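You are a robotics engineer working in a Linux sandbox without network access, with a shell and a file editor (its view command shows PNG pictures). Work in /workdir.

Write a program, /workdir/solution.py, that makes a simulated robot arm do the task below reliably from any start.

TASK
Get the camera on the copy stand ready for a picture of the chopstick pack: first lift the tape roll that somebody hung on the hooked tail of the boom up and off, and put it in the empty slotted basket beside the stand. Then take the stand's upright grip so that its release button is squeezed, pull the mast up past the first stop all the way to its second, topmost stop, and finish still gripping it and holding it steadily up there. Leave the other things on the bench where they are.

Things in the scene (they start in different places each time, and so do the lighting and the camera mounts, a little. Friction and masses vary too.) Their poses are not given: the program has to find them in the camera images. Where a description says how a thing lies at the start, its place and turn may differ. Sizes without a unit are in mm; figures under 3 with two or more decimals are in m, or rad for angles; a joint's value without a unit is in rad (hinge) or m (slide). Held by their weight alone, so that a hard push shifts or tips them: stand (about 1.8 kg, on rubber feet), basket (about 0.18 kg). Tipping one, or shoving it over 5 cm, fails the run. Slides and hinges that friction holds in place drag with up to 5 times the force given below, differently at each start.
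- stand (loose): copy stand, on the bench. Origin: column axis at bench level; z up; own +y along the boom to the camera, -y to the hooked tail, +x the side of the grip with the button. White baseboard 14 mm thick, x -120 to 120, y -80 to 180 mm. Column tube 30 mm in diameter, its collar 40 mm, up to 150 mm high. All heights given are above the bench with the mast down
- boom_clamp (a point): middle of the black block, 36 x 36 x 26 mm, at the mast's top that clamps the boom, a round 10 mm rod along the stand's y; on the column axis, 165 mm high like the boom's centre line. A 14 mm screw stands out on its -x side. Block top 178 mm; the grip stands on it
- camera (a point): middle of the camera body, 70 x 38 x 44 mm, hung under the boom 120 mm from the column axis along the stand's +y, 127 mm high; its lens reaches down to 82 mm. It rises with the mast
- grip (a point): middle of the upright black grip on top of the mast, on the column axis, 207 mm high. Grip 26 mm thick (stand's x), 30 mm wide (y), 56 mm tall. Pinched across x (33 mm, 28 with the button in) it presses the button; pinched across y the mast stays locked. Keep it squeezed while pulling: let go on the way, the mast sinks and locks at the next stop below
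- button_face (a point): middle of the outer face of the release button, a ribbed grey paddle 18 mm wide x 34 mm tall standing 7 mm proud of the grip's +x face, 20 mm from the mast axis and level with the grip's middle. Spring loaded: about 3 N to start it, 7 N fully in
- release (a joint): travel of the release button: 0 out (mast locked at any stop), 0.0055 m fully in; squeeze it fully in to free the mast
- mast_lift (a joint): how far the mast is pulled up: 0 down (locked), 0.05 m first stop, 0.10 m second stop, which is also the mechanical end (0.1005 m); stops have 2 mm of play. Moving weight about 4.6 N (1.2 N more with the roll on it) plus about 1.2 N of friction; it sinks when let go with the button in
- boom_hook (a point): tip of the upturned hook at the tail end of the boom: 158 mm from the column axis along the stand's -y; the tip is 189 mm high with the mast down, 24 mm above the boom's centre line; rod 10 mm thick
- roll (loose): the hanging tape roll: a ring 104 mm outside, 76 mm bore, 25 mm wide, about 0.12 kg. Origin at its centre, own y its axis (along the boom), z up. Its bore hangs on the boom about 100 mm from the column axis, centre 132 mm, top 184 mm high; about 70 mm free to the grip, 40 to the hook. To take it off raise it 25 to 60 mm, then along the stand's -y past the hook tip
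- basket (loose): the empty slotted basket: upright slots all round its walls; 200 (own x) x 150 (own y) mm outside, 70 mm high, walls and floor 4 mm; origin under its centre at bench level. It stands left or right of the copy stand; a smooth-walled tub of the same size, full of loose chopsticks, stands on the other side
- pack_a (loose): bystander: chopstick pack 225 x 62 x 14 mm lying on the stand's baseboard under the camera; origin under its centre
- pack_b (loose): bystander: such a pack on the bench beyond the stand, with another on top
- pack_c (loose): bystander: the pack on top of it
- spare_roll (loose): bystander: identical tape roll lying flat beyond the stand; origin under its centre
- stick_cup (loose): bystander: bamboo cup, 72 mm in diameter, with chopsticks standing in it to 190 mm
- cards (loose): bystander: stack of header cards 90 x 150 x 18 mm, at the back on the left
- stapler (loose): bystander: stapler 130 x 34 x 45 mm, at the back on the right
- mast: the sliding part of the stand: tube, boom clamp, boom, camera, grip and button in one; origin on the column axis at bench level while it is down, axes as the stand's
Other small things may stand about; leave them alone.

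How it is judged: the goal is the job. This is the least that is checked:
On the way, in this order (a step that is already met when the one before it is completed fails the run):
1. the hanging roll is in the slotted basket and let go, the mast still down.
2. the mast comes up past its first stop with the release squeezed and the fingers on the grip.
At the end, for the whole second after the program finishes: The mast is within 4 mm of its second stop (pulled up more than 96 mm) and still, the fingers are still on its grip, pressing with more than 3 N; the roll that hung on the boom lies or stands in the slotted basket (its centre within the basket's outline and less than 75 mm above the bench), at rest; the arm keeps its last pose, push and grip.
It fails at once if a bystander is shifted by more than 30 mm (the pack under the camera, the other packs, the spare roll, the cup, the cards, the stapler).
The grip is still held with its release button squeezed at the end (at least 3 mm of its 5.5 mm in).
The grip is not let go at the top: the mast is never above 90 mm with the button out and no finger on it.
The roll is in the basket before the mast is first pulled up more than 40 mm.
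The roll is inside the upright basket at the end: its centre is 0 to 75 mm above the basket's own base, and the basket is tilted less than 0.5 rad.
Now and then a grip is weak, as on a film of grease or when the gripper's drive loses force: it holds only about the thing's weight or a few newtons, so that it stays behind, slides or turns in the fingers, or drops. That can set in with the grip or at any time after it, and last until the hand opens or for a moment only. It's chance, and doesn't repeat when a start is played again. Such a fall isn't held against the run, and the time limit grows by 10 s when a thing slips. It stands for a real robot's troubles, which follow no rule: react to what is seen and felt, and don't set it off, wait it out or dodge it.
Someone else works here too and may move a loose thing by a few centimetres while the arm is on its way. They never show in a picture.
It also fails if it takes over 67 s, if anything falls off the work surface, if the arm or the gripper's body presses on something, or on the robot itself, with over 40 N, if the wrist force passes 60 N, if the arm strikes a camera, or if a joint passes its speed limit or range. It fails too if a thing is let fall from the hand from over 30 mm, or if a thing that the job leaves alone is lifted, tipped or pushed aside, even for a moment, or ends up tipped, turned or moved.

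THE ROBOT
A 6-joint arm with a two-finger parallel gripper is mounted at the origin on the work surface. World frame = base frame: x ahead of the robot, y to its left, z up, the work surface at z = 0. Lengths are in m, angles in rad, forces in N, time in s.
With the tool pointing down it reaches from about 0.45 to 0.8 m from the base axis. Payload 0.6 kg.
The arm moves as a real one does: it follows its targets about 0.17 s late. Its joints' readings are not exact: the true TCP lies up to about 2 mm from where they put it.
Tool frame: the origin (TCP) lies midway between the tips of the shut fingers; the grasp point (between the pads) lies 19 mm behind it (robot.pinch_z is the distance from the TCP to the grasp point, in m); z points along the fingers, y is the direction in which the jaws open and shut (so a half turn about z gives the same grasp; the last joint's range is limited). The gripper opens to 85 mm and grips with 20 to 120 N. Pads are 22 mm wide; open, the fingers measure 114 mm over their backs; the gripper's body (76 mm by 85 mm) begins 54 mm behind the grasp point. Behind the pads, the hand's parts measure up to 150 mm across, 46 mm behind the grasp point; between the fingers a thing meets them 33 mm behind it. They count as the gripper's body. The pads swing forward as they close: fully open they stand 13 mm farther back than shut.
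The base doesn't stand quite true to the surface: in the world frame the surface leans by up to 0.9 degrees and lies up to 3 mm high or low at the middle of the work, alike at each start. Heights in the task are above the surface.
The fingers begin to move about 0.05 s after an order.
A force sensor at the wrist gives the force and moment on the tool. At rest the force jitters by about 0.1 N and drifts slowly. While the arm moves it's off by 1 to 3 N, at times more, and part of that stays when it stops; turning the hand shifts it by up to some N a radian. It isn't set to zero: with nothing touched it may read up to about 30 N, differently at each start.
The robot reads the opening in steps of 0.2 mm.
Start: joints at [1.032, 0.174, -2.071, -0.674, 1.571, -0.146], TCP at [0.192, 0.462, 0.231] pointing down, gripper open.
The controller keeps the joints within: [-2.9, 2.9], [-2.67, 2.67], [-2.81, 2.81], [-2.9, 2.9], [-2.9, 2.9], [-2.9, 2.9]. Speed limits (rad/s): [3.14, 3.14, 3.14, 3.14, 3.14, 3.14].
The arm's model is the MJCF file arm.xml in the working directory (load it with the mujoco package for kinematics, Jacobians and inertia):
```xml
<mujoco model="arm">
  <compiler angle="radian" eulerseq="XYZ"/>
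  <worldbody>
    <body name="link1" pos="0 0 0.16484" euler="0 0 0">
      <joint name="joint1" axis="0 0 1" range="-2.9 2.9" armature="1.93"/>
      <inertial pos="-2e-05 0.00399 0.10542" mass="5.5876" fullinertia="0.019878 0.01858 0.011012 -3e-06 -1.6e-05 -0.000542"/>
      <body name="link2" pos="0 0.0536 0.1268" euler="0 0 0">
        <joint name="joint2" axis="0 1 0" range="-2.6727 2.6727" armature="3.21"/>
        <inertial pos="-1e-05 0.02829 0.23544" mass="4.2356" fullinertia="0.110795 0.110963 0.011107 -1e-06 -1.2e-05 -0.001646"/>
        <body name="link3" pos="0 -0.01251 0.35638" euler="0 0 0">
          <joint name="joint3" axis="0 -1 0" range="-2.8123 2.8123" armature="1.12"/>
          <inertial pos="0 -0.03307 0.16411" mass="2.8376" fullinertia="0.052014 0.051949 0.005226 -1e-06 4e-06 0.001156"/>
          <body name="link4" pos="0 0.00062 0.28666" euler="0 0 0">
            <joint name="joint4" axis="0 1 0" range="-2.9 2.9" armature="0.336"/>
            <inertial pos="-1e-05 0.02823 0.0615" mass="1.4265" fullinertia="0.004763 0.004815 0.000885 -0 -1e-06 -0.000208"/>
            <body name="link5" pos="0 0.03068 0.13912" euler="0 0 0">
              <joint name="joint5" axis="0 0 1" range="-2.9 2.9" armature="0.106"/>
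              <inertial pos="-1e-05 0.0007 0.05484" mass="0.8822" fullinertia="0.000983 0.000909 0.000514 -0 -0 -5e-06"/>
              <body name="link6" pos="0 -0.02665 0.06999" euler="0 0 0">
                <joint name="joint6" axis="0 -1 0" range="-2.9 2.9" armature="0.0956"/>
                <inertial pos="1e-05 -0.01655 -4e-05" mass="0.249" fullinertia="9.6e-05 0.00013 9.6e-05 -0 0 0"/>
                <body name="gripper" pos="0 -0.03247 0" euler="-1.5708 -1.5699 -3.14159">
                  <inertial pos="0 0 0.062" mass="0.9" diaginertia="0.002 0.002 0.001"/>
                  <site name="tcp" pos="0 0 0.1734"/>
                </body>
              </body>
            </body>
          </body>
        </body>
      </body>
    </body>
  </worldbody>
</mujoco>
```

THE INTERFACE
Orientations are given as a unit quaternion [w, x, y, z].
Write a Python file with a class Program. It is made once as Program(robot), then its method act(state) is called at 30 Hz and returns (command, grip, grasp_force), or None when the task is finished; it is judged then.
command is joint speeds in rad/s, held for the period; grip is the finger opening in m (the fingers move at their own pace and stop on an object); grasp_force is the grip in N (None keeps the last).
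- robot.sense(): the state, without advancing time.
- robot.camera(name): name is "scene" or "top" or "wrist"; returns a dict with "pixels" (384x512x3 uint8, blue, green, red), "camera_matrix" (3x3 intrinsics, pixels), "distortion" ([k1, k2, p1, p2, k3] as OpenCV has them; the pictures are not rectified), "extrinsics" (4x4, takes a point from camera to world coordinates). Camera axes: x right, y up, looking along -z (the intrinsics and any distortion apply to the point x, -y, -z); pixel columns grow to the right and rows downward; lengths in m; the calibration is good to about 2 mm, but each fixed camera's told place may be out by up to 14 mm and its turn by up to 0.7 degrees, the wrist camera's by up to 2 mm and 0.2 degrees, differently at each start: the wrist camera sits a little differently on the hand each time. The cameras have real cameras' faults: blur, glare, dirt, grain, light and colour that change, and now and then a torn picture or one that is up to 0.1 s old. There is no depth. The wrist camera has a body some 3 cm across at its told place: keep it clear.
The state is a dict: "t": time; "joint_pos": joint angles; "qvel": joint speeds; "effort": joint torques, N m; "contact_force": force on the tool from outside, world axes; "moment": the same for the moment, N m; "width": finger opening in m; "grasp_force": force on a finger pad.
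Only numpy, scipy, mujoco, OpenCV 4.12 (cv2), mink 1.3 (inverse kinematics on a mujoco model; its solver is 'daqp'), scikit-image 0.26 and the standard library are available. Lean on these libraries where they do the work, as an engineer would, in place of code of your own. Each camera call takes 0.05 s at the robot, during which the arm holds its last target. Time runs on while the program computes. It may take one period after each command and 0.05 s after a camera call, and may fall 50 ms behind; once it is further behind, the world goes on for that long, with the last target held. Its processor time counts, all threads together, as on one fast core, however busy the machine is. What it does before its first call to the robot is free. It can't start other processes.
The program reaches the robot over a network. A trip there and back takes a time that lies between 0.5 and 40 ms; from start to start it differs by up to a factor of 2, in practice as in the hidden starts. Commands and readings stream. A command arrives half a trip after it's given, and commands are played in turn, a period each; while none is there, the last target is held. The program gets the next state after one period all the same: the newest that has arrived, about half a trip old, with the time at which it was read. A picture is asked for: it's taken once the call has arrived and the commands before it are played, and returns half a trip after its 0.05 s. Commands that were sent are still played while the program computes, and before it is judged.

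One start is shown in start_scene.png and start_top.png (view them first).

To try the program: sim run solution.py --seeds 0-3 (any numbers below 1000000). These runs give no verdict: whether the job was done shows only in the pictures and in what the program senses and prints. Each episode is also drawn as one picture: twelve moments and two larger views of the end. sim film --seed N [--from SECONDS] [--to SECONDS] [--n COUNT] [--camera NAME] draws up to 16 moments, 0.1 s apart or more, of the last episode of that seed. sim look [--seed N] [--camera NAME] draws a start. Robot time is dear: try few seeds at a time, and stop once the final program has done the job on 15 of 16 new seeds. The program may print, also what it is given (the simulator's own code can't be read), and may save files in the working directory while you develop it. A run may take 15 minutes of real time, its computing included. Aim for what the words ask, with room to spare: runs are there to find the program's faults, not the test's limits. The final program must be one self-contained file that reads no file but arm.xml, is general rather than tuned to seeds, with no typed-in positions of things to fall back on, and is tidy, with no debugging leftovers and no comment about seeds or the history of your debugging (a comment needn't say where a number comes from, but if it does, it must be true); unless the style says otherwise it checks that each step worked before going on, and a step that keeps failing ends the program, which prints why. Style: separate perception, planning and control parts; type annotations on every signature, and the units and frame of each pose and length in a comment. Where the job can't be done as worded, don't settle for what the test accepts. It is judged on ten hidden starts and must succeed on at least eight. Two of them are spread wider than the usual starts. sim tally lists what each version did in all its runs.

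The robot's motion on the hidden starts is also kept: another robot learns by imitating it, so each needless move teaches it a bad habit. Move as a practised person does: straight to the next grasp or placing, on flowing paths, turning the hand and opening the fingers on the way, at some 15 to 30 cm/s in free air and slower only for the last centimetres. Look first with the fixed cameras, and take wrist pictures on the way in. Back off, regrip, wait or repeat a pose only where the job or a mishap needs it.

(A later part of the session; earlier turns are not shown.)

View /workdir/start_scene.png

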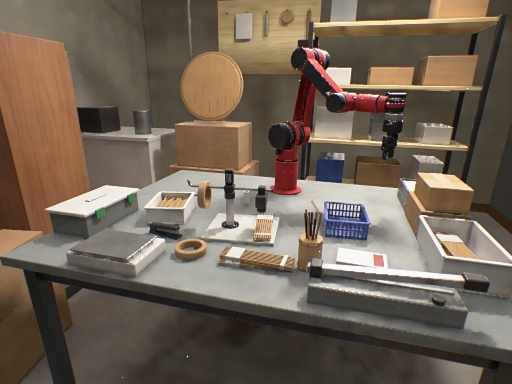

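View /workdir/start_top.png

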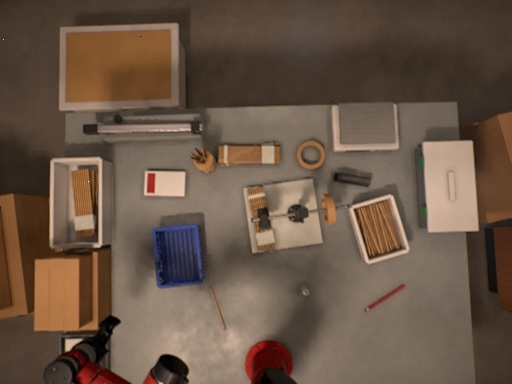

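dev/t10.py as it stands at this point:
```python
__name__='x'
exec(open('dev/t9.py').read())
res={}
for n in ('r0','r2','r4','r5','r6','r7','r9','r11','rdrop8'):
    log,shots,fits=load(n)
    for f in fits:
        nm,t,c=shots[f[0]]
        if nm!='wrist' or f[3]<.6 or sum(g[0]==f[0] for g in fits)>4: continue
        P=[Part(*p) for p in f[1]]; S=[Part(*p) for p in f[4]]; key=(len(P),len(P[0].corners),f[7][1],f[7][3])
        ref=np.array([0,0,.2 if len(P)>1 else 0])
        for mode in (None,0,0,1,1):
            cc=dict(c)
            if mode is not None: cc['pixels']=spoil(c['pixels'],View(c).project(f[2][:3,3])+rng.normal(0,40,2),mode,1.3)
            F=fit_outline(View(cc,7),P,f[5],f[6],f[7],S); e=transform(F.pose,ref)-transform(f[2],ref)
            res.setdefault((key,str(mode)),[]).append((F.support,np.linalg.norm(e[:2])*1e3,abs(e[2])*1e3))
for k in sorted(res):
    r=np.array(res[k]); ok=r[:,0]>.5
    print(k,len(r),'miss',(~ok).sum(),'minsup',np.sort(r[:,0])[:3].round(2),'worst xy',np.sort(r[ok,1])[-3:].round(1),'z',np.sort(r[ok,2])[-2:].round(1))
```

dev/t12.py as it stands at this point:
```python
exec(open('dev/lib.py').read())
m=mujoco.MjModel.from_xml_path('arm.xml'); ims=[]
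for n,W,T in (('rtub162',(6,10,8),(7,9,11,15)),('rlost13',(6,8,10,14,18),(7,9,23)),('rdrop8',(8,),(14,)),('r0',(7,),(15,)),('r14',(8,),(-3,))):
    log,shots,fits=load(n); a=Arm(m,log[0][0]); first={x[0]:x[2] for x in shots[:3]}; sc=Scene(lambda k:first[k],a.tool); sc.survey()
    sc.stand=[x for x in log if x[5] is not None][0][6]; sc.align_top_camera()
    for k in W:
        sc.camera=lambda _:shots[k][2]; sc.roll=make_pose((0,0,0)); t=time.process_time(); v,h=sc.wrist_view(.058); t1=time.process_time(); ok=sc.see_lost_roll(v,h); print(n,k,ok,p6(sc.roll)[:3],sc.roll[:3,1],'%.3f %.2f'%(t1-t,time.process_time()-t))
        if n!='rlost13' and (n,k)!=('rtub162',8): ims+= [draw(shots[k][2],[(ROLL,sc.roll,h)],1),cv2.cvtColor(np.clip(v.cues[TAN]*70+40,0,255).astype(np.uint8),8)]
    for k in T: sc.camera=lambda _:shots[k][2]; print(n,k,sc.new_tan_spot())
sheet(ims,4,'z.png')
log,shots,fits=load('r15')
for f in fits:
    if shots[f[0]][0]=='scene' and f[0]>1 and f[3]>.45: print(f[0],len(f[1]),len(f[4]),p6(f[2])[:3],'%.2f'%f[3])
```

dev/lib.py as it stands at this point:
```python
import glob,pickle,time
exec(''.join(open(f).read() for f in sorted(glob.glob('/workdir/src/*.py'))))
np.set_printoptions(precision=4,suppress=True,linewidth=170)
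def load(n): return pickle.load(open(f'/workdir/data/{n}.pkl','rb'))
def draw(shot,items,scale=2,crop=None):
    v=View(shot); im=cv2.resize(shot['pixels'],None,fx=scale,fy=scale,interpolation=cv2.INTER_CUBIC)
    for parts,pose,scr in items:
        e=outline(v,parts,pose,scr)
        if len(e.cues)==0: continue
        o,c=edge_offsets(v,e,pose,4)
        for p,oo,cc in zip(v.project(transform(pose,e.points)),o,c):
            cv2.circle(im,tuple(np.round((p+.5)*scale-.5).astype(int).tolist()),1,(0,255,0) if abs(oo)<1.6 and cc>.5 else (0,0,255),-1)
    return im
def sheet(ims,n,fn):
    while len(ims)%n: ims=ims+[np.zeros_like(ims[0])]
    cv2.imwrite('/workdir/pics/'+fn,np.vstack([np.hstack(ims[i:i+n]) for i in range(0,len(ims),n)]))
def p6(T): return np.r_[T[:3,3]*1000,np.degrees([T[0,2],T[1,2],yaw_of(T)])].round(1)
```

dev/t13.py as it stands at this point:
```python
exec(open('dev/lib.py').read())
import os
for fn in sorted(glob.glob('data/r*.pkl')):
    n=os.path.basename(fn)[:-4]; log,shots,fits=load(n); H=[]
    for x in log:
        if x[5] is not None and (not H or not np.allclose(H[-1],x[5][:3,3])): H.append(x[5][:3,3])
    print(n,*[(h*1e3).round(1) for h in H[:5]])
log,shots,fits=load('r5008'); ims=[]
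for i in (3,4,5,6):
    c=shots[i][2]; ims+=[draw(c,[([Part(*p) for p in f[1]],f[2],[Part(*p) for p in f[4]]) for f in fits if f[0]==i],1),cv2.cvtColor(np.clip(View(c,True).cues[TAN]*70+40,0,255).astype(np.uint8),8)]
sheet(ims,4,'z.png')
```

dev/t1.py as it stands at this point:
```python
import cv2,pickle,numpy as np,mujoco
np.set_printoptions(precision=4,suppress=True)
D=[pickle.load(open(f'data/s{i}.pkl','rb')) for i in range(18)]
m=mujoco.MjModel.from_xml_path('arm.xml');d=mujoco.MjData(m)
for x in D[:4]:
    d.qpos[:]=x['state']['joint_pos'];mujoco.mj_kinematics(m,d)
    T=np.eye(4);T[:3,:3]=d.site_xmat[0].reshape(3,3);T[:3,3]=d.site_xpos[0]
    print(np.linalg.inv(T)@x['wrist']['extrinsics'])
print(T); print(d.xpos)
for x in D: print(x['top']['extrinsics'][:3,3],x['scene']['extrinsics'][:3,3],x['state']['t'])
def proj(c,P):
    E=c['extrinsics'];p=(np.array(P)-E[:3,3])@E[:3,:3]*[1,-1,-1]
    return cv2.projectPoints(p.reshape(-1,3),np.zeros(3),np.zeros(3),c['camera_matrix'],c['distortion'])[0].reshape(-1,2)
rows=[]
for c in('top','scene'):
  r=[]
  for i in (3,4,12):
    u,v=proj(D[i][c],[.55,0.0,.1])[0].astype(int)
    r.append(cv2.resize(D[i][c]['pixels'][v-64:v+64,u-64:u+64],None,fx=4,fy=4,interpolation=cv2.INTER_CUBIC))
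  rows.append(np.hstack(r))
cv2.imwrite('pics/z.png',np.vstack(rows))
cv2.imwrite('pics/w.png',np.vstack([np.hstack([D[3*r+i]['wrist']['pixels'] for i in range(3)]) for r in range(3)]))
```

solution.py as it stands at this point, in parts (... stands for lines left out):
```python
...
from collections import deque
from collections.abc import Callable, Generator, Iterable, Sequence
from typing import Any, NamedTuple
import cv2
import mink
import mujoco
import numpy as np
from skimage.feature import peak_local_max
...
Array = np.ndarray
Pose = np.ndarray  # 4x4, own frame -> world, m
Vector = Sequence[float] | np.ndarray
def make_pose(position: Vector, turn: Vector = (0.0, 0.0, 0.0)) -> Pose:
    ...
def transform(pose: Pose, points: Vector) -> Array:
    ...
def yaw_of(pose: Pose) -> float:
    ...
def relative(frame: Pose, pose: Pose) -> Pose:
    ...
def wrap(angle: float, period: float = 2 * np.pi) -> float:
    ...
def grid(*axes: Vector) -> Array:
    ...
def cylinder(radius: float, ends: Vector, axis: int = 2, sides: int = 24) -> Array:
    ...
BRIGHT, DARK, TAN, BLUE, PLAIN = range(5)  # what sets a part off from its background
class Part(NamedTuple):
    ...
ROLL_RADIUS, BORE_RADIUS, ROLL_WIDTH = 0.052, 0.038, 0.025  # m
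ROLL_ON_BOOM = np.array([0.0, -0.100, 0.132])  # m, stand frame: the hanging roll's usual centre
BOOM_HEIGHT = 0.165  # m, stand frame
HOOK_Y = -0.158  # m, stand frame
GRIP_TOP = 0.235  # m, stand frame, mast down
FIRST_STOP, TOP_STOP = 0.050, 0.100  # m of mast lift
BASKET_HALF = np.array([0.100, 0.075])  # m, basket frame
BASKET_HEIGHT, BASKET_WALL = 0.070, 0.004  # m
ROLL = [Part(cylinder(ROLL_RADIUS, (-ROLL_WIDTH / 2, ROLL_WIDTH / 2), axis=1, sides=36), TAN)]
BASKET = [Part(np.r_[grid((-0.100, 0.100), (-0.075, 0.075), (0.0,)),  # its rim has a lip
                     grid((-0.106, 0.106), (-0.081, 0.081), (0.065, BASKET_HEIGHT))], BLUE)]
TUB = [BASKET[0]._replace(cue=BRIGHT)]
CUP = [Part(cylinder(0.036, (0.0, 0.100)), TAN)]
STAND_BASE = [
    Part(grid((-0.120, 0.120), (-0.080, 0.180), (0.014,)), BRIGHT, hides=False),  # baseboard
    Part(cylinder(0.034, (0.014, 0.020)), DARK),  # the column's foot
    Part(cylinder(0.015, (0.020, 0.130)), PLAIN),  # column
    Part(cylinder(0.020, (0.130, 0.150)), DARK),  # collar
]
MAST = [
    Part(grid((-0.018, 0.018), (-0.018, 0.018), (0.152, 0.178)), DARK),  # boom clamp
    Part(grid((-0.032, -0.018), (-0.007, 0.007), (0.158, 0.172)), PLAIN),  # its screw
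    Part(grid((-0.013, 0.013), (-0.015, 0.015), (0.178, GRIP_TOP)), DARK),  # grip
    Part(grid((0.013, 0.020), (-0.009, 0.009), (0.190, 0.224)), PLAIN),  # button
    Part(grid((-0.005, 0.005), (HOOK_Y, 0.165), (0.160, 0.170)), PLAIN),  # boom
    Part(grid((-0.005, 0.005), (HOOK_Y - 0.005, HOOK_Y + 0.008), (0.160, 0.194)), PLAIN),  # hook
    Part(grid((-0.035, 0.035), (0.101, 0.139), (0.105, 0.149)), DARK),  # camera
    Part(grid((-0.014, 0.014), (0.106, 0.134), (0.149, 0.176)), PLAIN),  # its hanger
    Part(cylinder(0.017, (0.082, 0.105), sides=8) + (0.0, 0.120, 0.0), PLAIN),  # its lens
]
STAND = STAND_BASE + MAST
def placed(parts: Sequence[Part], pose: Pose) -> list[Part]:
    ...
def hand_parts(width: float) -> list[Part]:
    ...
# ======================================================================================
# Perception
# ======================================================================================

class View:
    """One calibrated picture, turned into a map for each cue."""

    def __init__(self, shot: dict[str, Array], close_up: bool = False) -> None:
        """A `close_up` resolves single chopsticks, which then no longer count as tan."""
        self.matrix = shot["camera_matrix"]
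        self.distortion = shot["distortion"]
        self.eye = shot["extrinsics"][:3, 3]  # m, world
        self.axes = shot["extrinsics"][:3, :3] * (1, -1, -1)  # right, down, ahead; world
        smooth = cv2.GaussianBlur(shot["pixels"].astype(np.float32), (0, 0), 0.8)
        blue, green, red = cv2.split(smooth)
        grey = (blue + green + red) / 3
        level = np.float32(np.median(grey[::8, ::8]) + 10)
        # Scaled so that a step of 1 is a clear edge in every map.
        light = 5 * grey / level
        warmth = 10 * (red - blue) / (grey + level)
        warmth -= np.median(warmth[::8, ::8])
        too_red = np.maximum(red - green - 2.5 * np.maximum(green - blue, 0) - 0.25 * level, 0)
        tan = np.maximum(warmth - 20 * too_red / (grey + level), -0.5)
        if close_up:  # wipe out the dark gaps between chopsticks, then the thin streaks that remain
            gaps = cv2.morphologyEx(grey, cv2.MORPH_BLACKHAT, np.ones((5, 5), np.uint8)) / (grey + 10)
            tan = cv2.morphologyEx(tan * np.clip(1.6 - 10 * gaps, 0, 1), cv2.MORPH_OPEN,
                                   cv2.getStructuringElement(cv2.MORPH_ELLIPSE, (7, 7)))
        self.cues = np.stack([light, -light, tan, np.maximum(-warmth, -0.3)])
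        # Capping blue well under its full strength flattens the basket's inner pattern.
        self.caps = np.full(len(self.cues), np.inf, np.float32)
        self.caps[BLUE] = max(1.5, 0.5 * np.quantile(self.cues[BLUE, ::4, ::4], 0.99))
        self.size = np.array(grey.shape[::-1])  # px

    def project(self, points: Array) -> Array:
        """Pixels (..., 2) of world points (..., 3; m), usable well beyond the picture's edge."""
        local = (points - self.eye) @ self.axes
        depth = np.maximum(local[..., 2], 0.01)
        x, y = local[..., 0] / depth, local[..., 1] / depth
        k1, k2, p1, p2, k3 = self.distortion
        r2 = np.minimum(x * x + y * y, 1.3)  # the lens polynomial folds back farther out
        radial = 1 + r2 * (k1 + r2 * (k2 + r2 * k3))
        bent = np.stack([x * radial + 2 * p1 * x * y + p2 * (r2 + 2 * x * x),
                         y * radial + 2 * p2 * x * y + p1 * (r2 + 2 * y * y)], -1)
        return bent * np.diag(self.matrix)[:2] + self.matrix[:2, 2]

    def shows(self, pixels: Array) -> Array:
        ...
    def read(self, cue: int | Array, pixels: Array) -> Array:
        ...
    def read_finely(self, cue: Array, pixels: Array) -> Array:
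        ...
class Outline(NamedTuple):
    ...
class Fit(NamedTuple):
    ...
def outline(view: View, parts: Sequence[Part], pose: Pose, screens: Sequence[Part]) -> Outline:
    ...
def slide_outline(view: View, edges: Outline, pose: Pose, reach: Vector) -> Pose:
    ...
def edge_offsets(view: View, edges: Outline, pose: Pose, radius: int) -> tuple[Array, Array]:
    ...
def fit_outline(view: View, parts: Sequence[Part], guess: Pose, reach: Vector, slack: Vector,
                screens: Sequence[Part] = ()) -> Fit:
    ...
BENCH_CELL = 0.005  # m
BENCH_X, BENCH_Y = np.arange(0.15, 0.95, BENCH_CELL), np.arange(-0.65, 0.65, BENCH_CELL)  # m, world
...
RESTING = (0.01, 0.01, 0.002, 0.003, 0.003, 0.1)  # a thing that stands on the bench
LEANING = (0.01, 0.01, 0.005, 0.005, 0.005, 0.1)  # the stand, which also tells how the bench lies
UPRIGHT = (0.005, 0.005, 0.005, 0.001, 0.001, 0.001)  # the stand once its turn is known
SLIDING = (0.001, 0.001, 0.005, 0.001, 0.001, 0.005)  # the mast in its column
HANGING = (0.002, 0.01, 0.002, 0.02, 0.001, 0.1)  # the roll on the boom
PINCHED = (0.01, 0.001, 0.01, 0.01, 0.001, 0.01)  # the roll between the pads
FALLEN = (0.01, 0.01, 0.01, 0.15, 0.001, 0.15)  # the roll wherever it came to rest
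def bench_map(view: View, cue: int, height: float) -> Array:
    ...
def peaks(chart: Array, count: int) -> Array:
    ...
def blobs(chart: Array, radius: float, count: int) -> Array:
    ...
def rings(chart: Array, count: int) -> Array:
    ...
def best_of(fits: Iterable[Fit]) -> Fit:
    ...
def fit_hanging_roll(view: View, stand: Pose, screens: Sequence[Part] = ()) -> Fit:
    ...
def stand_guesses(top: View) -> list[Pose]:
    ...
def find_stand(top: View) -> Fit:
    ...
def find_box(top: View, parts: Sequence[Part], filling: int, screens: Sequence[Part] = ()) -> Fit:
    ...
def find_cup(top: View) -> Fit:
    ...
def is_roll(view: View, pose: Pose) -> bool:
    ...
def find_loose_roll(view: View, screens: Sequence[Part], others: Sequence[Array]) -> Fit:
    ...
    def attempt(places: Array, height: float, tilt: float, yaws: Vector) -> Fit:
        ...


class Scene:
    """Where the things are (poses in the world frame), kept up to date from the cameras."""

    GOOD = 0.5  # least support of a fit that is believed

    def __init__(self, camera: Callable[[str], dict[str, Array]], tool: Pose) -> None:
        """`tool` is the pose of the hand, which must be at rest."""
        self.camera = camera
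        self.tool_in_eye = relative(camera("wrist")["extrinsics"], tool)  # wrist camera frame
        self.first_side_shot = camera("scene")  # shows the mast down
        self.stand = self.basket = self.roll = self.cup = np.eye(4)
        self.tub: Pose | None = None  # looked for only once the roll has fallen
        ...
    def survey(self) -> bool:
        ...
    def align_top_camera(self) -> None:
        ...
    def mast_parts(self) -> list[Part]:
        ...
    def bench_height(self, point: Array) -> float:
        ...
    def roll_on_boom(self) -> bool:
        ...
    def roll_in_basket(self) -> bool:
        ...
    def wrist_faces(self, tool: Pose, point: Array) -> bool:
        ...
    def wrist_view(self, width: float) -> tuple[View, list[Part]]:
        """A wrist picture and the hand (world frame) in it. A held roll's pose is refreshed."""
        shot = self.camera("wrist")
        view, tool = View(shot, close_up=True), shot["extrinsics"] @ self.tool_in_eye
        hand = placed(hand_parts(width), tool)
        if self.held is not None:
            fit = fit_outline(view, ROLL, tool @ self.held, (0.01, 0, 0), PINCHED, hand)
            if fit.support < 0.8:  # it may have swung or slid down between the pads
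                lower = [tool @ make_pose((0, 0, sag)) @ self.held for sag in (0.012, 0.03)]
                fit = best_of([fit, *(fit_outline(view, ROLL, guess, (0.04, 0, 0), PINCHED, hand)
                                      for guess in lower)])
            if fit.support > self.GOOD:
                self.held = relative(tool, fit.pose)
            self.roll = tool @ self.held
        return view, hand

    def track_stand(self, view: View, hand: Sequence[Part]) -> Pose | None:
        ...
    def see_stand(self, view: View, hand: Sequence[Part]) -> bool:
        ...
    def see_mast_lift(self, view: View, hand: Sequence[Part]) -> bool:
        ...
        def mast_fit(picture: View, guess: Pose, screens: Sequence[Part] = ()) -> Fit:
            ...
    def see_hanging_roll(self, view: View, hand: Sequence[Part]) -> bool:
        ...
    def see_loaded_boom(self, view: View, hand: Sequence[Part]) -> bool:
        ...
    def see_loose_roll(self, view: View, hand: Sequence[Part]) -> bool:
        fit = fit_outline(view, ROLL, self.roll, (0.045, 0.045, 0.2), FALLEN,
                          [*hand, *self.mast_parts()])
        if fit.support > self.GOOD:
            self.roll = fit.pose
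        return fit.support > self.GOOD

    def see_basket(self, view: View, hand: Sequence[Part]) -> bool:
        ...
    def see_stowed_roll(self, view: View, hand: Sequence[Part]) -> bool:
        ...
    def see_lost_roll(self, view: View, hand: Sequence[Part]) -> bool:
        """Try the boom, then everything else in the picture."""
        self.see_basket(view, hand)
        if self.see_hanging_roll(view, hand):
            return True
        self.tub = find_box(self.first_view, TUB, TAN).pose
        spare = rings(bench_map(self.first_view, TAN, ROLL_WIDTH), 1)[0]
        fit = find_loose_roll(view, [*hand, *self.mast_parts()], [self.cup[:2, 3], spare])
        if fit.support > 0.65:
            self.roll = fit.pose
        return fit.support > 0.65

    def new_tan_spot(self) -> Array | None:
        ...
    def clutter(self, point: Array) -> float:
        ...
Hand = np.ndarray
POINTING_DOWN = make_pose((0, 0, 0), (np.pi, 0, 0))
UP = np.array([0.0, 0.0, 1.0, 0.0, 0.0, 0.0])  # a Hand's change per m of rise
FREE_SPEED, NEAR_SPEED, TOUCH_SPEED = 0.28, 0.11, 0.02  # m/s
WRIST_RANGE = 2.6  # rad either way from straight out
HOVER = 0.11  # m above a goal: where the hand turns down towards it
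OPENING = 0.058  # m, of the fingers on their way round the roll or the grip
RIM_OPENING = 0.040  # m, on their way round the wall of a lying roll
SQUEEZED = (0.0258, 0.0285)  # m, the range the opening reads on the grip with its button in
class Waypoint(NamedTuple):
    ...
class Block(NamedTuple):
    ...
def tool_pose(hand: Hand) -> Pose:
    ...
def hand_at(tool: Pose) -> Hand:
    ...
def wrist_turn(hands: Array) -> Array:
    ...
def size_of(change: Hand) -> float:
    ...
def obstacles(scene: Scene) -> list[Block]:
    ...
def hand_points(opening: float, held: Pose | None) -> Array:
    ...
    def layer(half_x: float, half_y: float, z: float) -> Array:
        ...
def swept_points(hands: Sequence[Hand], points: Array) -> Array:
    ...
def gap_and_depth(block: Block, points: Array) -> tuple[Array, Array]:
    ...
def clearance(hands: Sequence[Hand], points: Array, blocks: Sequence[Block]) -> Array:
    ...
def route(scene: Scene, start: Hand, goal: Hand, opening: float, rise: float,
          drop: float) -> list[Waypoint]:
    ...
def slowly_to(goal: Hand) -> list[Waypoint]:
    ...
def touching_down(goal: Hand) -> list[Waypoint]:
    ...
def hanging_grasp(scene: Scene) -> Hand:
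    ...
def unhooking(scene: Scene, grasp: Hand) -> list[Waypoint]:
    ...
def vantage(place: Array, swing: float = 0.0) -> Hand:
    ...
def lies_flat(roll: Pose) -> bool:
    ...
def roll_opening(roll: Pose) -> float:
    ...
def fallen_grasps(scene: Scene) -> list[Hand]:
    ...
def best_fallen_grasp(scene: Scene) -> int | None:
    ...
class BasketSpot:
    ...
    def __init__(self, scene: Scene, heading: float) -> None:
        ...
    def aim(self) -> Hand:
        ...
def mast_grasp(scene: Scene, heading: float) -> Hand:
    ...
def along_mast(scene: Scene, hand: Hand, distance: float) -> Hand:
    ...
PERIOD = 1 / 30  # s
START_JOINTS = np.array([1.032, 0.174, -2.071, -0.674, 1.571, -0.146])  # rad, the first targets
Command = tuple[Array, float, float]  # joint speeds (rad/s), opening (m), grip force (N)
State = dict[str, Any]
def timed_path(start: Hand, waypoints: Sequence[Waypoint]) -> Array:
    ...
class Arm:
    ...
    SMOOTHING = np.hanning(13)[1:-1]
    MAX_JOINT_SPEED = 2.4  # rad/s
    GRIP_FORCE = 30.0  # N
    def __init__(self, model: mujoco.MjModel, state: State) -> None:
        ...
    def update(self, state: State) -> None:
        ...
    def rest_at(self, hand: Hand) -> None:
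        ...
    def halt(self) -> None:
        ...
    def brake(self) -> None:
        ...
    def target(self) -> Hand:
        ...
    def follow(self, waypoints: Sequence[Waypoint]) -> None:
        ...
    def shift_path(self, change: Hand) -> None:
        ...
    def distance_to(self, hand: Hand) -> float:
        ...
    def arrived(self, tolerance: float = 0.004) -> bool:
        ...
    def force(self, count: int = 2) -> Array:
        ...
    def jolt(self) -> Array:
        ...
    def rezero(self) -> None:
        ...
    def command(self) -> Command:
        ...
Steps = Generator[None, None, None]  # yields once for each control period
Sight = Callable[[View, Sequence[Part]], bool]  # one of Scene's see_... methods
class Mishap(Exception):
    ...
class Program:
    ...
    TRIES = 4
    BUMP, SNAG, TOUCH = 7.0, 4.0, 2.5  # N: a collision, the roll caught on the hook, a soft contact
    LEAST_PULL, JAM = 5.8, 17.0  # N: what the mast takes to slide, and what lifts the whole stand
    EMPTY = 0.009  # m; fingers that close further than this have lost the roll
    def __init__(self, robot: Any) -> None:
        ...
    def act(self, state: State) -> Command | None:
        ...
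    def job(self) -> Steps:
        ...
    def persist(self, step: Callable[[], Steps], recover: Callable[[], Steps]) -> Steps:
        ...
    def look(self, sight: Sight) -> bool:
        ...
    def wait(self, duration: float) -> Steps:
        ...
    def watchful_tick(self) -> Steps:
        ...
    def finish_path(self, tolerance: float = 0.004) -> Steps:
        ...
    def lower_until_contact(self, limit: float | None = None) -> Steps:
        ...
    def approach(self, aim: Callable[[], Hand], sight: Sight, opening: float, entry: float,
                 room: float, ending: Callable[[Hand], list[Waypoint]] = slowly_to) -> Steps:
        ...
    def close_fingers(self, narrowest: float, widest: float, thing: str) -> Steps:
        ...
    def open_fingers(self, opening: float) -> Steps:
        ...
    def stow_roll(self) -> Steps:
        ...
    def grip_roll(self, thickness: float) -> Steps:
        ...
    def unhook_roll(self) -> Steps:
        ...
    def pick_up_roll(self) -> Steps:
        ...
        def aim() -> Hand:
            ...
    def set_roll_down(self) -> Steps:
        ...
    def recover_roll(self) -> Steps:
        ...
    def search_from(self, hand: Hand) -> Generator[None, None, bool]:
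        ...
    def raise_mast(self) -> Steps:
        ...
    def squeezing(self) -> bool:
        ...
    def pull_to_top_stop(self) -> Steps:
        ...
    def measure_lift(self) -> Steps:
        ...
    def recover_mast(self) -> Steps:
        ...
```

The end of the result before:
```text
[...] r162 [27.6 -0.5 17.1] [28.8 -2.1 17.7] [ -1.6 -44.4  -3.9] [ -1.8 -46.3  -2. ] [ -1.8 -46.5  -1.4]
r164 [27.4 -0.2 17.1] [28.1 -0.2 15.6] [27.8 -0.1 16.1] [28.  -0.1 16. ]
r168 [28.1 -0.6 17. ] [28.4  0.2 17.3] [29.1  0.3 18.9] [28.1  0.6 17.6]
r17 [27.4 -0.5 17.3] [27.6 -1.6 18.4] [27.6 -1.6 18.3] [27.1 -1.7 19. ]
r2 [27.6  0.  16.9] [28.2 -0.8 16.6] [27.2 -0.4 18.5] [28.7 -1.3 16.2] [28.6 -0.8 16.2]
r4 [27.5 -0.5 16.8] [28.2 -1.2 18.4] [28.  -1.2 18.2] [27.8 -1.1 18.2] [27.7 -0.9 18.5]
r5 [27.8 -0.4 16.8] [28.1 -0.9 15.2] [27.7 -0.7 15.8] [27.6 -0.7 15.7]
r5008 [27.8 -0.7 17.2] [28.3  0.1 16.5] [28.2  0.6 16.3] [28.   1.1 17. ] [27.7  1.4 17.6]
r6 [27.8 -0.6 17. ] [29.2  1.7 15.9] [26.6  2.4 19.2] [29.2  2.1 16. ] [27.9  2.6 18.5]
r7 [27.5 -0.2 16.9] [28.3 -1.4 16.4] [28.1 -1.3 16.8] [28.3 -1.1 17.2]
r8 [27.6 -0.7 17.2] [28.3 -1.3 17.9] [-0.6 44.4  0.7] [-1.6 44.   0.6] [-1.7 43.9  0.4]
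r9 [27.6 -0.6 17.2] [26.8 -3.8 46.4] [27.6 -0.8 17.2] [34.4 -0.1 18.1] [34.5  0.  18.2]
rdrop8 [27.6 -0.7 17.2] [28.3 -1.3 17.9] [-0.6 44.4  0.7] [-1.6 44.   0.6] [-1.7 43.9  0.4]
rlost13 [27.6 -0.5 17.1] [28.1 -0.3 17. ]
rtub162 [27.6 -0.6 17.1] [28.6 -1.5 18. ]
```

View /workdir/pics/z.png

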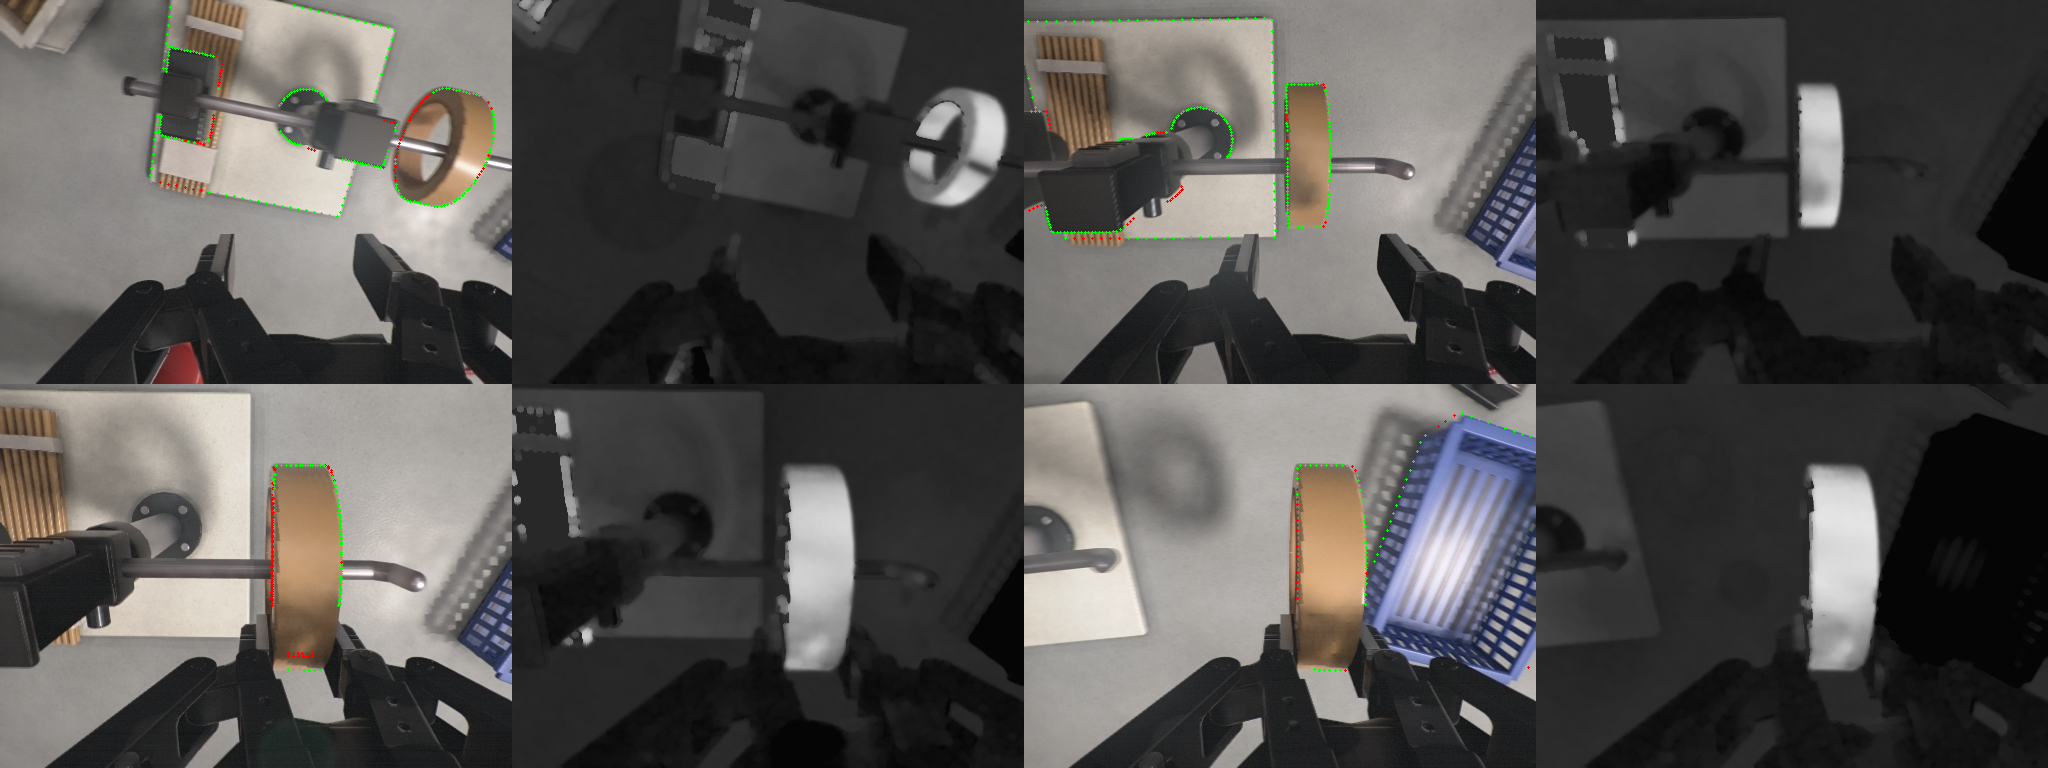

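```bash
cd /workdir; python - <<'E'
s=open('src/all.py').read()
a=s.index("        if close_up:"); b=s.index("        self.cues = np.stack"); s=s[:a]+s[b:]
for a,b in [
(''', close_up: bool = False) -> None:
        """A `close_up` resolves single chopsticks, which then no longer count as tan."""
''',") -> None:\n"),
("View(shot, close_up=True)","View(shot)"),
("    def project(self",'''    def wipe_chopsticks(self) -> None:
        """Clear a close view's tan map of the gaps between sticks, then of the streaks that remain."""
        light = self.cues[BRIGHT]
        gaps = cv2.morphologyEx(light, cv2.MORPH_BLACKHAT, np.ones((5, 5), np.uint8)) / (light + 0.35)
        self.cues[TAN] = cv2.morphologyEx(self.cues[TAN] * np.clip(1.6 - 10 * gaps, 0, 1),
                                          cv2.MORPH_OPEN,
                                          cv2.getStructuringElement(cv2.MORPH_ELLIPSE, (7, 7)))

    def project(self'''),
("        fit = fit_outline(view, ROLL, self.roll, (0.045","        view.wipe_chopsticks()\n        fit = fit_outline(view, ROLL, self.roll, (0.045"),
("        fit = find_loose_roll(view,","        view.wipe_chopsticks()\n        fit = find_loose_roll(view,"),
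("""                fit = best_of([fit, *(fit_outline(view, ROLL, guess, (0.04, 0, 0), PINCHED, hand)
                                      for guess in lower)])
""","""                slid = best_of(fit_outline(view, ROLL, guess, (0.04, 0, 0), PINCHED, hand)
                               for guess in lower)
                if slid.support > fit.support + 0.15:
                    fit = slid
""")]:
    assert a in s,a; s=s.replace(a,b)
open('src/all.py','w').write(s); open('solution.py','w').write(s)
E
cat > dev/t14.py <<'E'
__name__='x'
exec(open('dev/t9.py').read())
import os
for fn in sorted(glob.glob('data/r*.pkl')):
    n=os.path.basename(fn)[:-4]; log,shots,fits=load(n); a=Arm(m,log[0][0]); sc=Scene(lambda k:shots[0][2],a.tool)
    i0=[i for i,x in enumerate(log) if x[5] is not None][0]; H=log[i0][5]; t0=log[i0][0]['t']; t1=([x[0]['t'] for x in log[i0:] if x[5] is None]+[99])[0]; o=[]
    for nm,t,c in shots:
        if nm=='wrist' and t0<t<t1:
            e=[]
            for mode in (None,0,0,1,1):
                cc=dict(c)
                if mode is not None: cc['pixels']=spoil(c['pixels'],np.array([300,180])+rng.normal(0,50,2),mode,1.3)
                sc.camera=lambda k:cc; sc.held=H.copy(); sc.wrist_view(.0243); e.append(np.linalg.norm((sc.held-H)[:3,3])*1e3)
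            o.append('%.1f/%.1f'%(e[0],max(e[1:])))
    print(n,*o)
E
OMP_NUM_THREADS=1 python dev/t14.py; sed -i 's/View(cc,7)/View(cc)/' dev/t10.py; sed -i "s/'rdrop8')/'rdrop8','r162','r5008','r100','r116','r164','r168')/" dev/t10.py; OMP_NUM_THREADS=1 python dev/t10.py;  OMP_NUM_THREADS=1 python dev/t12.py | grep -e True -e False; python -m pyflakes solution.py
```

```text
r0 1.0/1.0
r100 1.5/1.6 1.6/1.7 1.5/1.5
r11 2.6/3.2 2.4/2.5 3.7/3.8
r116 1.2/1.3 1.1/1.2 1.0/1.2
r13 0.6/0.7
r14 1.3/2.7 1.2/1.3 0.0/0.0
r15 1.9/1.9 2.2/2.2 1.8/1.9
r162 1.6/1.7
r164 1.7/1.8 1.2/1.5 1.2/1.5
r168 0.9/0.9 1.1/2.9 1.5/2.9
r17 1.6/1.7 1.6/1.9 2.2/4.7
r2 1.1/4.7 1.8/2.8 0.9/3.9 0.5/0.9
r4 1.9/2.2 1.6/2.1 1.4/1.8 1.7/2.2
r5 1.8/1.9 1.0/1.4 1.2/1.3
r5008 1.7/2.2 1.5/1.6 0.9/1.4 0.8/1.1
r6 2.9/3.7 0.8/3.7 1.8/2.2 1.6/2.2
r7 1.4/1.5 1.1/1.4 1.2/1.3
r8 1.1/1.1 0.0/0.0
r9 30.0/37.9
rdrop8 1.1/1.2 0.0/0.0
rlost13 0.6/3.1
rtub162 1.6/1.6
((1, 12, 0.01, 0.003), '0') 90 miss 0 minsup [0.55 0.58 0.6 ] worst xy [10.5 23.5 25.1] z [3.  3.4]
((1, 12, 0.01, 0.003), '1') 90 miss 0 minsup [0.6  0.6  0.65] worst xy [10.6 23.5 23.6] z [2.9 3.1]
((1, 12, 0.01, 0.003), 'None') 45 miss 0 minsup [0.6  0.65 0.69] worst xy [ 3.3 10.5 23.2] z [2.8 3.2]
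((1, 72, 0.001, 0.01), '0') 122 miss 17 minsup [0.12 0.2  0.21] worst xy [2.5 2.5 2.6] z [1.9 2.5]
((1, 72, 0.001, 0.01), '1') 122 miss 2 minsup [0.25 0.36 0.6 ] worst xy [2.5 2.5 2.6] z [5.  5.1]
((1, 72, 0.001, 0.01), 'None') 61 miss 0 minsup [0.56 0.61 0.64] worst xy [2.1 2.5 2.5] z [2.7 3. ]
((1, 72, 0.01, 0.02), '0') 72 miss 14 minsup [0. 0. 0.] worst xy [1.3 2.3 2.8] z [1.8 1.8]
((1, 72, 0.01, 0.02), '1') 72 miss 0 minsup [0.59 0.61 0.64] worst xy [1.1 1.3 1.4] z [1.3 1.4]
((1, 72, 0.01, 0.02), 'None') 36 miss 0 minsup [0.62 0.68 0.69] worst xy [0.6 0.6 1.1] z [0.4 1.2]
((1, 72, 0.01, 0.15), '0') 34 miss 4 minsup [0.3  0.33 0.34] worst xy [1.5 4.3 4.3] z [2.7 3.1]
((1, 72, 0.01, 0.15), '1') 34 miss 2 minsup [0.28 0.44 0.77] worst xy [0.6 4.2 4.2] z [1.7 1.9]
((1, 72, 0.01, 0.15), 'None') 17 miss 1 minsup [0.43 0.75 0.82] worst xy [0.3 0.3 4.2] z [0.7 1.4]
((13, 4, 0.01, 0.003), '0') 12 miss 0 minsup [0.67 0.69 0.71] worst xy [0.1 0.4 1. ] z [0.8 1.9]
((13, 4, 0.01, 0.003), '1') 12 miss 0 minsup [0.69 0.72 0.73] worst xy [0.1 0.1 0.2] z [0.2 0.3]
((13, 4, 0.01, 0.003), 'None') 6 miss 0 minsup [0.72 0.72 0.77] worst xy [0.  0.  0.1] z [0.  0.1]
((13, 4, 0.01, 0.005), '0') 122 miss 0 minsup [0.5  0.65 0.65] worst xy [4.9 5.8 5.8] z [1.6 2.1]
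((13, 4, 0.01, 0.005), '1') 122 miss 0 minsup [0.62 0.65 0.65] worst xy [1.9 5.8 5.8] z [1.5 1.6]
((13, 4, 0.01, 0.005), 'None') 61 miss 0 minsup [0.65 0.68 0.68] worst xy [0. 0. 0.] z [0. 0.]
rtub162 6 True [ 506.8 -417.6   68.4] [-0.2147  0.1522  0.9648] 0.003 0.64
rtub162 10 True [ 520.  -417.5   37.1] [-0.3091 -0.0975  0.946 ] 0.002 0.74
rtub162 8 False [0. 0. 0.] [0. 1. 0.] 0.002 0.34
rlost13 6 False [0. 0. 0.] [0. 1. 0.] 0.002 0.86
rlost13 8 False [0. 0. 0.] [0. 1. 0.] 0.002 0.48
rlost13 10 False [0. 0. 0.] [0. 1. 0.] 0.002 0.81
rlost13 14 False [0. 0. 0.] [0. 1. 0.] 0.003 0.75
rlost13 18 False [0. 0. 0.] [0. 1. 0.] 0.003 1.10
rdrop8 8 True [ 529.3 -324.8    8.7] [0.0943 0.0907 0.9914] 0.004 0.15
r0 7 True [ 397.  -207.7   44.2] [-0.5845 -0.8113 -0.0097] 0.003 0.40
r14 8 True [ 452.4 -387.2   36.5] [0.0129 0.7164 0.6976] 0.003 0.42
```

```bash
cd /workdir; md5sum solution.py; sim run solution.py --seeds 6000-6003 | grep -v drawn; sim run solution.py --seeds 6004-6007 | grep -v drawn
```

```text
027eadfb7c4bb9290bb4c01be4121549  solution.py
seed 6000: ran (14.8 s, 0.07 s of it while the program computed)
  peaks (forces smoothed over 0.04 s; joint_speed as a share of its limit): {'wrist_N': 12.99, 'joint_speed': 0.3}; upsets: ['basket was moved 20 mm at 6.2 s']
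  printed:
    Done: the roll is in the basket and the mast is held at its top stop, felt at a lift of 102 mm.
seed 6001: ran (15.9 s, 0.07 s of it while the program computed)
  peaks (forces smoothed over 0.04 s; joint_speed as a share of its limit): {'wrist_N': 15.0, 'joint_speed': 0.5}
  printed:
    Done: the roll is in the basket and the mast is held at its top stop, felt at a lift of 101 mm.
seed 6002: ran (13.83 s, 0.07 s of it while the program computed)
  peaks (forces smoothed over 0.04 s; joint_speed as a share of its limit): {'wrist_N': 14.71, 'joint_speed': 0.53}; upsets: ['basket was moved 30 mm at 6.2 s']
  printed:
    Done: the roll is in the basket and the mast is held at its top stop, felt at a lift of 101 mm.
seed 6003: ran (14.55 s, 0.07 s of it while the program computed)
  peaks (forces smoothed over 0.04 s; joint_speed as a share of its limit): {'wrist_N': 15.64, 'joint_speed': 0.53}
  printed:
    Done: the roll is in the basket and the mast is held at its top stop, felt at a lift of 101 mm.
4 run
seed 6004: ran (14.43 s, 0.07 s of it while the program computed)
  peaks (forces smoothed over 0.04 s; joint_speed as a share of its limit): {'wrist_N': 12.74, 'joint_speed': 0.26}
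  printed:
    Done: the roll is in the basket and the mast is held at its top stop, felt at a lift of 101 mm.
seed 6005: ran (14.31 s, 0.09 s of it while the program computed)
  peaks (forces smoothed over 0.04 s; joint_speed as a share of its limit): {'wrist_N': 14.54, 'joint_speed': 0.44}; upsets: ['basket was moved 30 mm at 5.9 s']
  printed:
    Done: the roll is in the basket and the mast is held at its top stop, felt at a lift of 101 mm.
seed 6006: ran (15.52 s, 0.07 s of it while the program computed)
  peaks (forces smoothed over 0.04 s; joint_speed as a share of its limit): {'wrist_N': 15.77, 'joint_speed': 0.3}
  printed:
    Done: the roll is in the basket and the mast is held at its top stop, felt at a lift of 102 mm.
seed 6007: ran (16.44 s, 0.09 s of it while the program computed)
  peaks (forces smoothed over 0.04 s; joint_speed as a share of its limit): {'wrist_N': 13.55, 'joint_speed': 0.22}
  printed:
    Done: the roll is in the basket and the mast is held at its top stop, felt at a lift of 101 mm.
4 run
```

```bash
cd /workdir; sim run solution.py --seeds 6008-6011 | grep -v drawn; sim run solution.py --seeds 6012-6015 | grep -v drawn; sim tally | tail -8
python - <<'E'
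import cv2,glob,numpy as np
ims=[]
for s in range(6000,6016):
    im=cv2.imread(glob.glob(f'pics/film_*_{s}.png')[0])
    t=np.hstack([im[790:1030,710:1110],cv2.resize(im[480:600,990:1110],None,fx=2,fy=2,interpolation=cv2.INTER_CUBIC)]); cv2.putText(t,str(s),(5,232),0,.7,(0,255,255),2); ims.append(t)
ims+=[ims[0]*0]*2
cv2.imwrite('pics/z.png',np.vstack([np.hstack(ims[i:i+3]) for i in range(0,18,3)]))
E
```

View /workdir/pics/z.png

```text
seed 6008: ran (14.55 s, 0.07 s of it while the program computed)
  peaks (forces smoothed over 0.04 s; joint_speed as a share of its limit): {'wrist_N': 14.89, 'joint_speed': 0.36}
  printed:
    Done: the roll is in the basket and the mast is held at its top stop, felt at a lift of 101 mm.
seed 6009: ran (16.21 s, 0.07 s of it while the program computed)
  peaks (forces smoothed over 0.04 s; joint_speed as a share of its limit): {'wrist_N': 14.32, 'joint_speed': 0.22}
  printed:
    Done: the roll is in the basket and the mast is held at its top stop, felt at a lift of 101 mm.
seed 6010: ran (15.88 s, 0.07 s of it while the program computed)
  peaks (forces smoothed over 0.04 s; joint_speed as a share of its limit): {'wrist_N': 13.82, 'joint_speed': 0.53}; upsets: ['basket was moved 23 mm at 7.6 s']
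  printed:
    Done: the roll is in the basket and the mast is held at its top stop, felt at a lift of 101 mm.
seed 6011: ran (16.92 s, 0.07 s of it while the program computed)
  peaks (forces smoothed over 0.04 s; joint_speed as a share of its limit): {'wrist_N': 12.73, 'joint_speed': 0.24}; upsets: ['basket was moved 17 mm at 8.0 s']
  printed:
    Done: the roll is in the basket and the mast is held at its top stop, felt at a lift of 101 mm.
4 run
seed 6012: ran (16.24 s, 0.08 s of it while the program computed)
  peaks (forces smoothed over 0.04 s; joint_speed as a share of its limit): {'wrist_N': 13.22, 'joint_speed': 0.26}
  printed:
    Done: the roll is in the basket and the mast is held at its top stop, felt at a lift of 101 mm.
seed 6013: ran (13.71 s, 0.08 s of it while the program computed)
  peaks (forces smoothed over 0.04 s; joint_speed as a share of its limit): {'wrist_N': 15.32, 'joint_speed': 0.32}; upsets: ['basket was moved 26 mm at 3.8 s']
  printed:
    Done: the roll is in the basket and the mast is held at its top stop, felt at a lift of 101 mm.
seed 6014: ran (14.82 s, 0.08 s of it while the program computed)
  peaks (forces smoothed over 0.04 s; joint_speed as a share of its limit): {'wrist_N': 14.64, 'joint_speed': 0.21}
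  printed:
    Done: the roll is in the basket and the mast is held at its top stop, felt at a lift of 101 mm.
seed 6015: ran (14.82 s, 0.07 s of it while the program computed)
  peaks (forces smoothed over 0.04 s; joint_speed as a share of its limit): {'wrist_N': 11.25, 'joint_speed': 0.36}
  printed:
    Done: the roll is in the basket and the mast is held at its top stop, felt at a lift of 101 mm.
4 run
version 13, dev/logged.py: 1 runs, on seeds 162; peak wrist force 4 N, highest fall 70 mm, largest shift of a thing to be left alone 0 mm
version 14, dev/logged.py: 1 runs, on seeds 14; peak wrist force 16 N, highest fall 76 mm, largest shift of a thing to be left alone 2 mm
version 15, dev/logged.py: 1 runs, on seeds 15; peak wrist force 14 N, highest fall 0 mm, largest shift of a thing to be left alone 7 mm
version 16, dev/logged.py: 1 runs, on seeds 17; peak wrist force 12 N, highest fall 0 mm, largest shift of a thing to be left alone 4 mm
version 17, dev/logged.py: 1 runs, on seeds 162; peak wrist force 16 N, highest fall 70 mm, largest shift of a thing to be left alone 1 mm
version 18, solution.py: 10 runs, on seeds 5000-5009; peak wrist force 17 N, highest fall 0 mm, largest shift of a thing to be left alone 5 mm
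version 19, dev/logged.py: 1 runs, on seeds 5008; peak wrist force 17 N, highest fall 0 mm, largest shift of a thing to be left alone 2 mm
version 20, solution.py as it stands: 16 runs, on seeds 6000-6015; peak wrist force 16 N, highest fall 0 mm, largest shift of a thing to be left alone 4 mm
```

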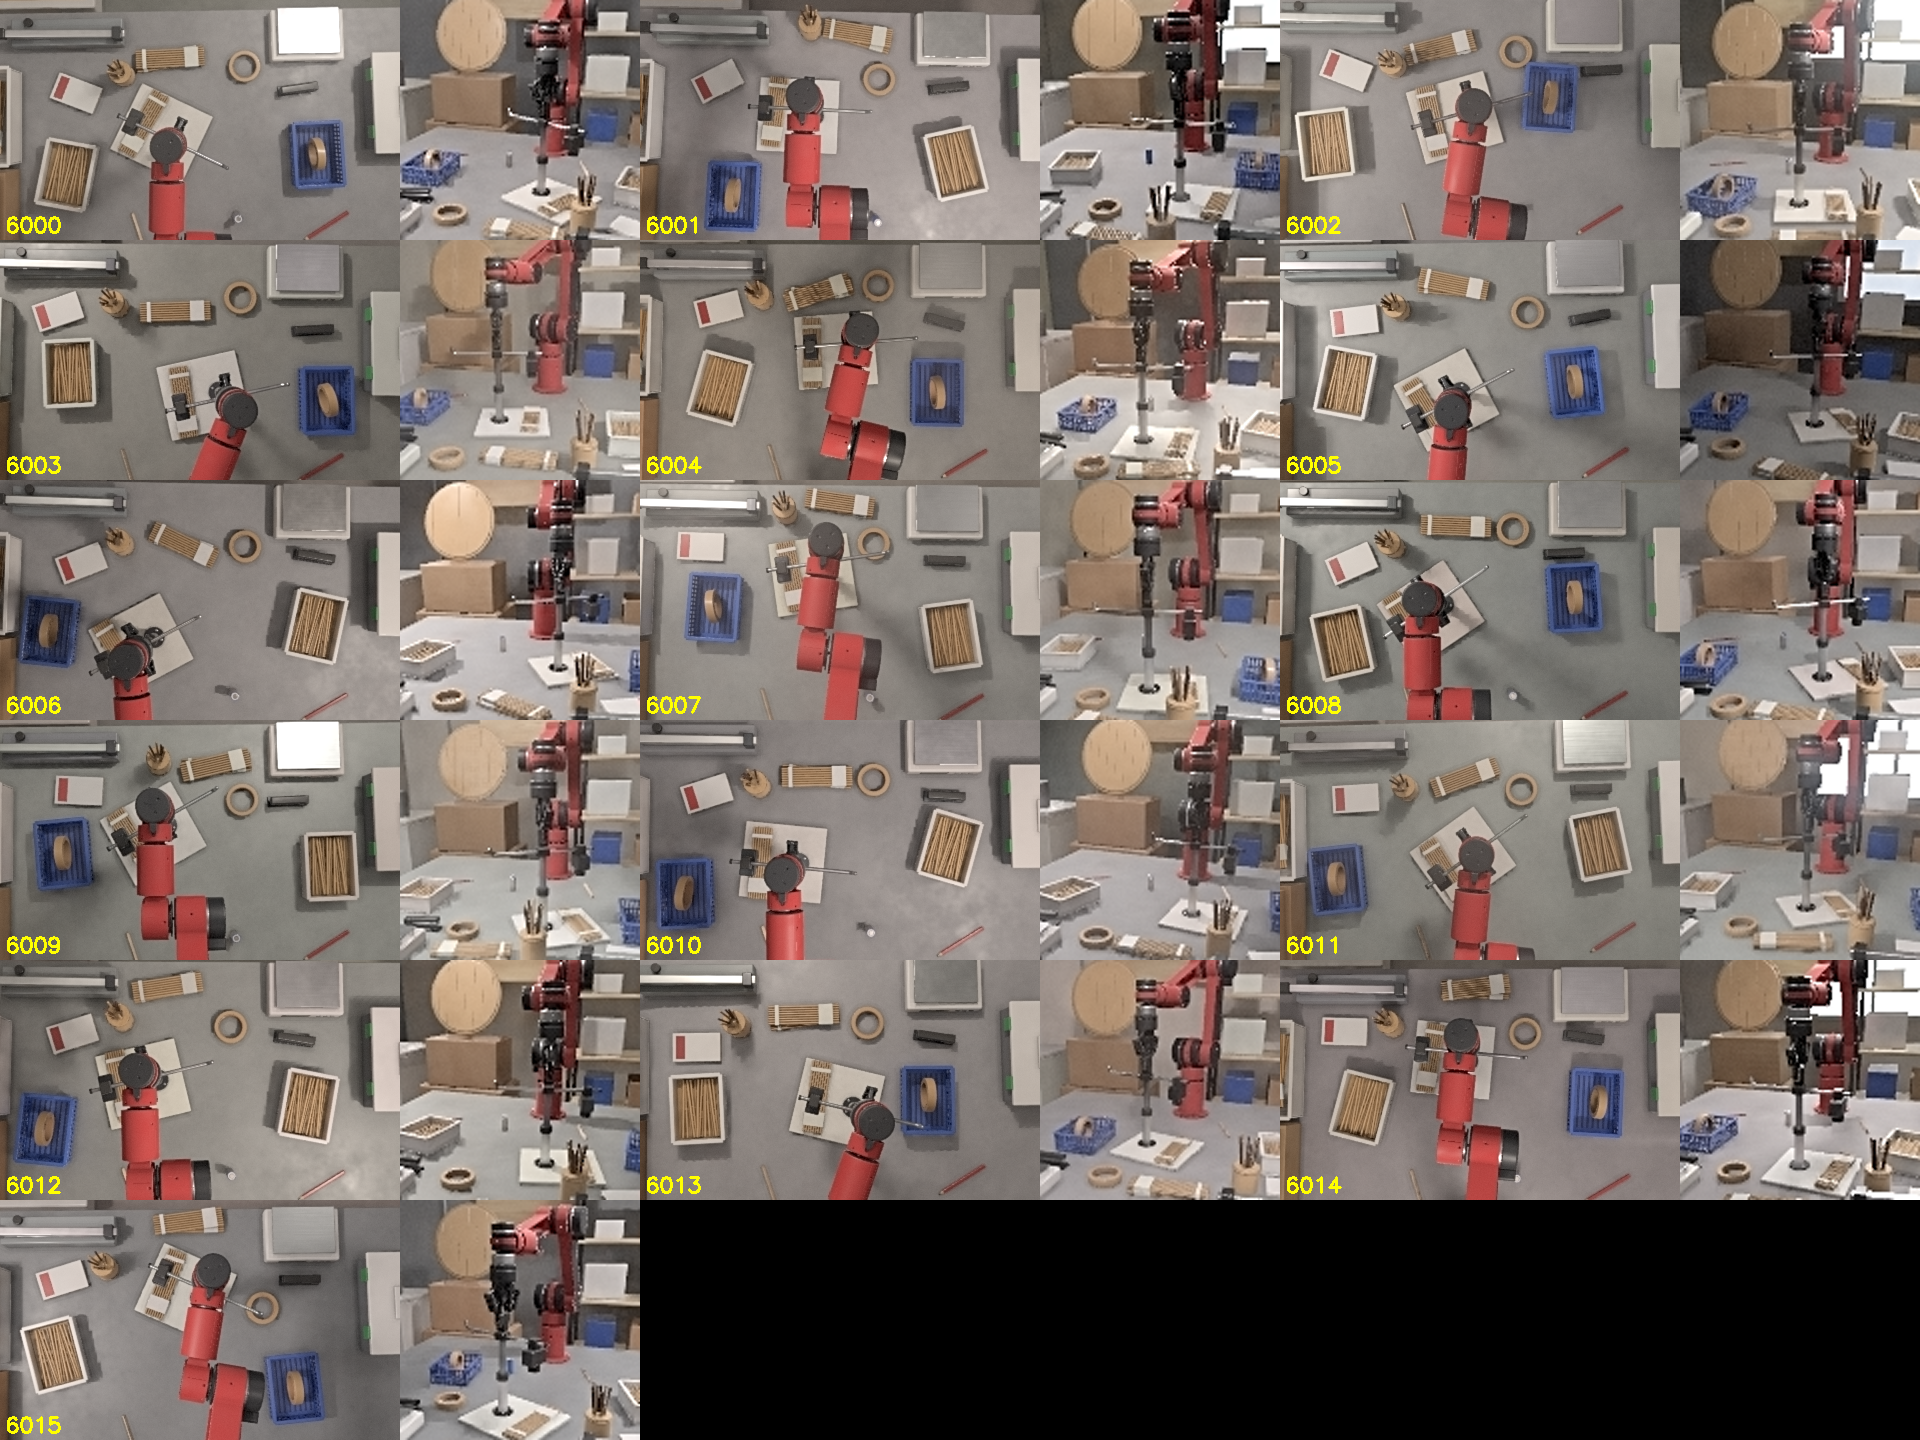

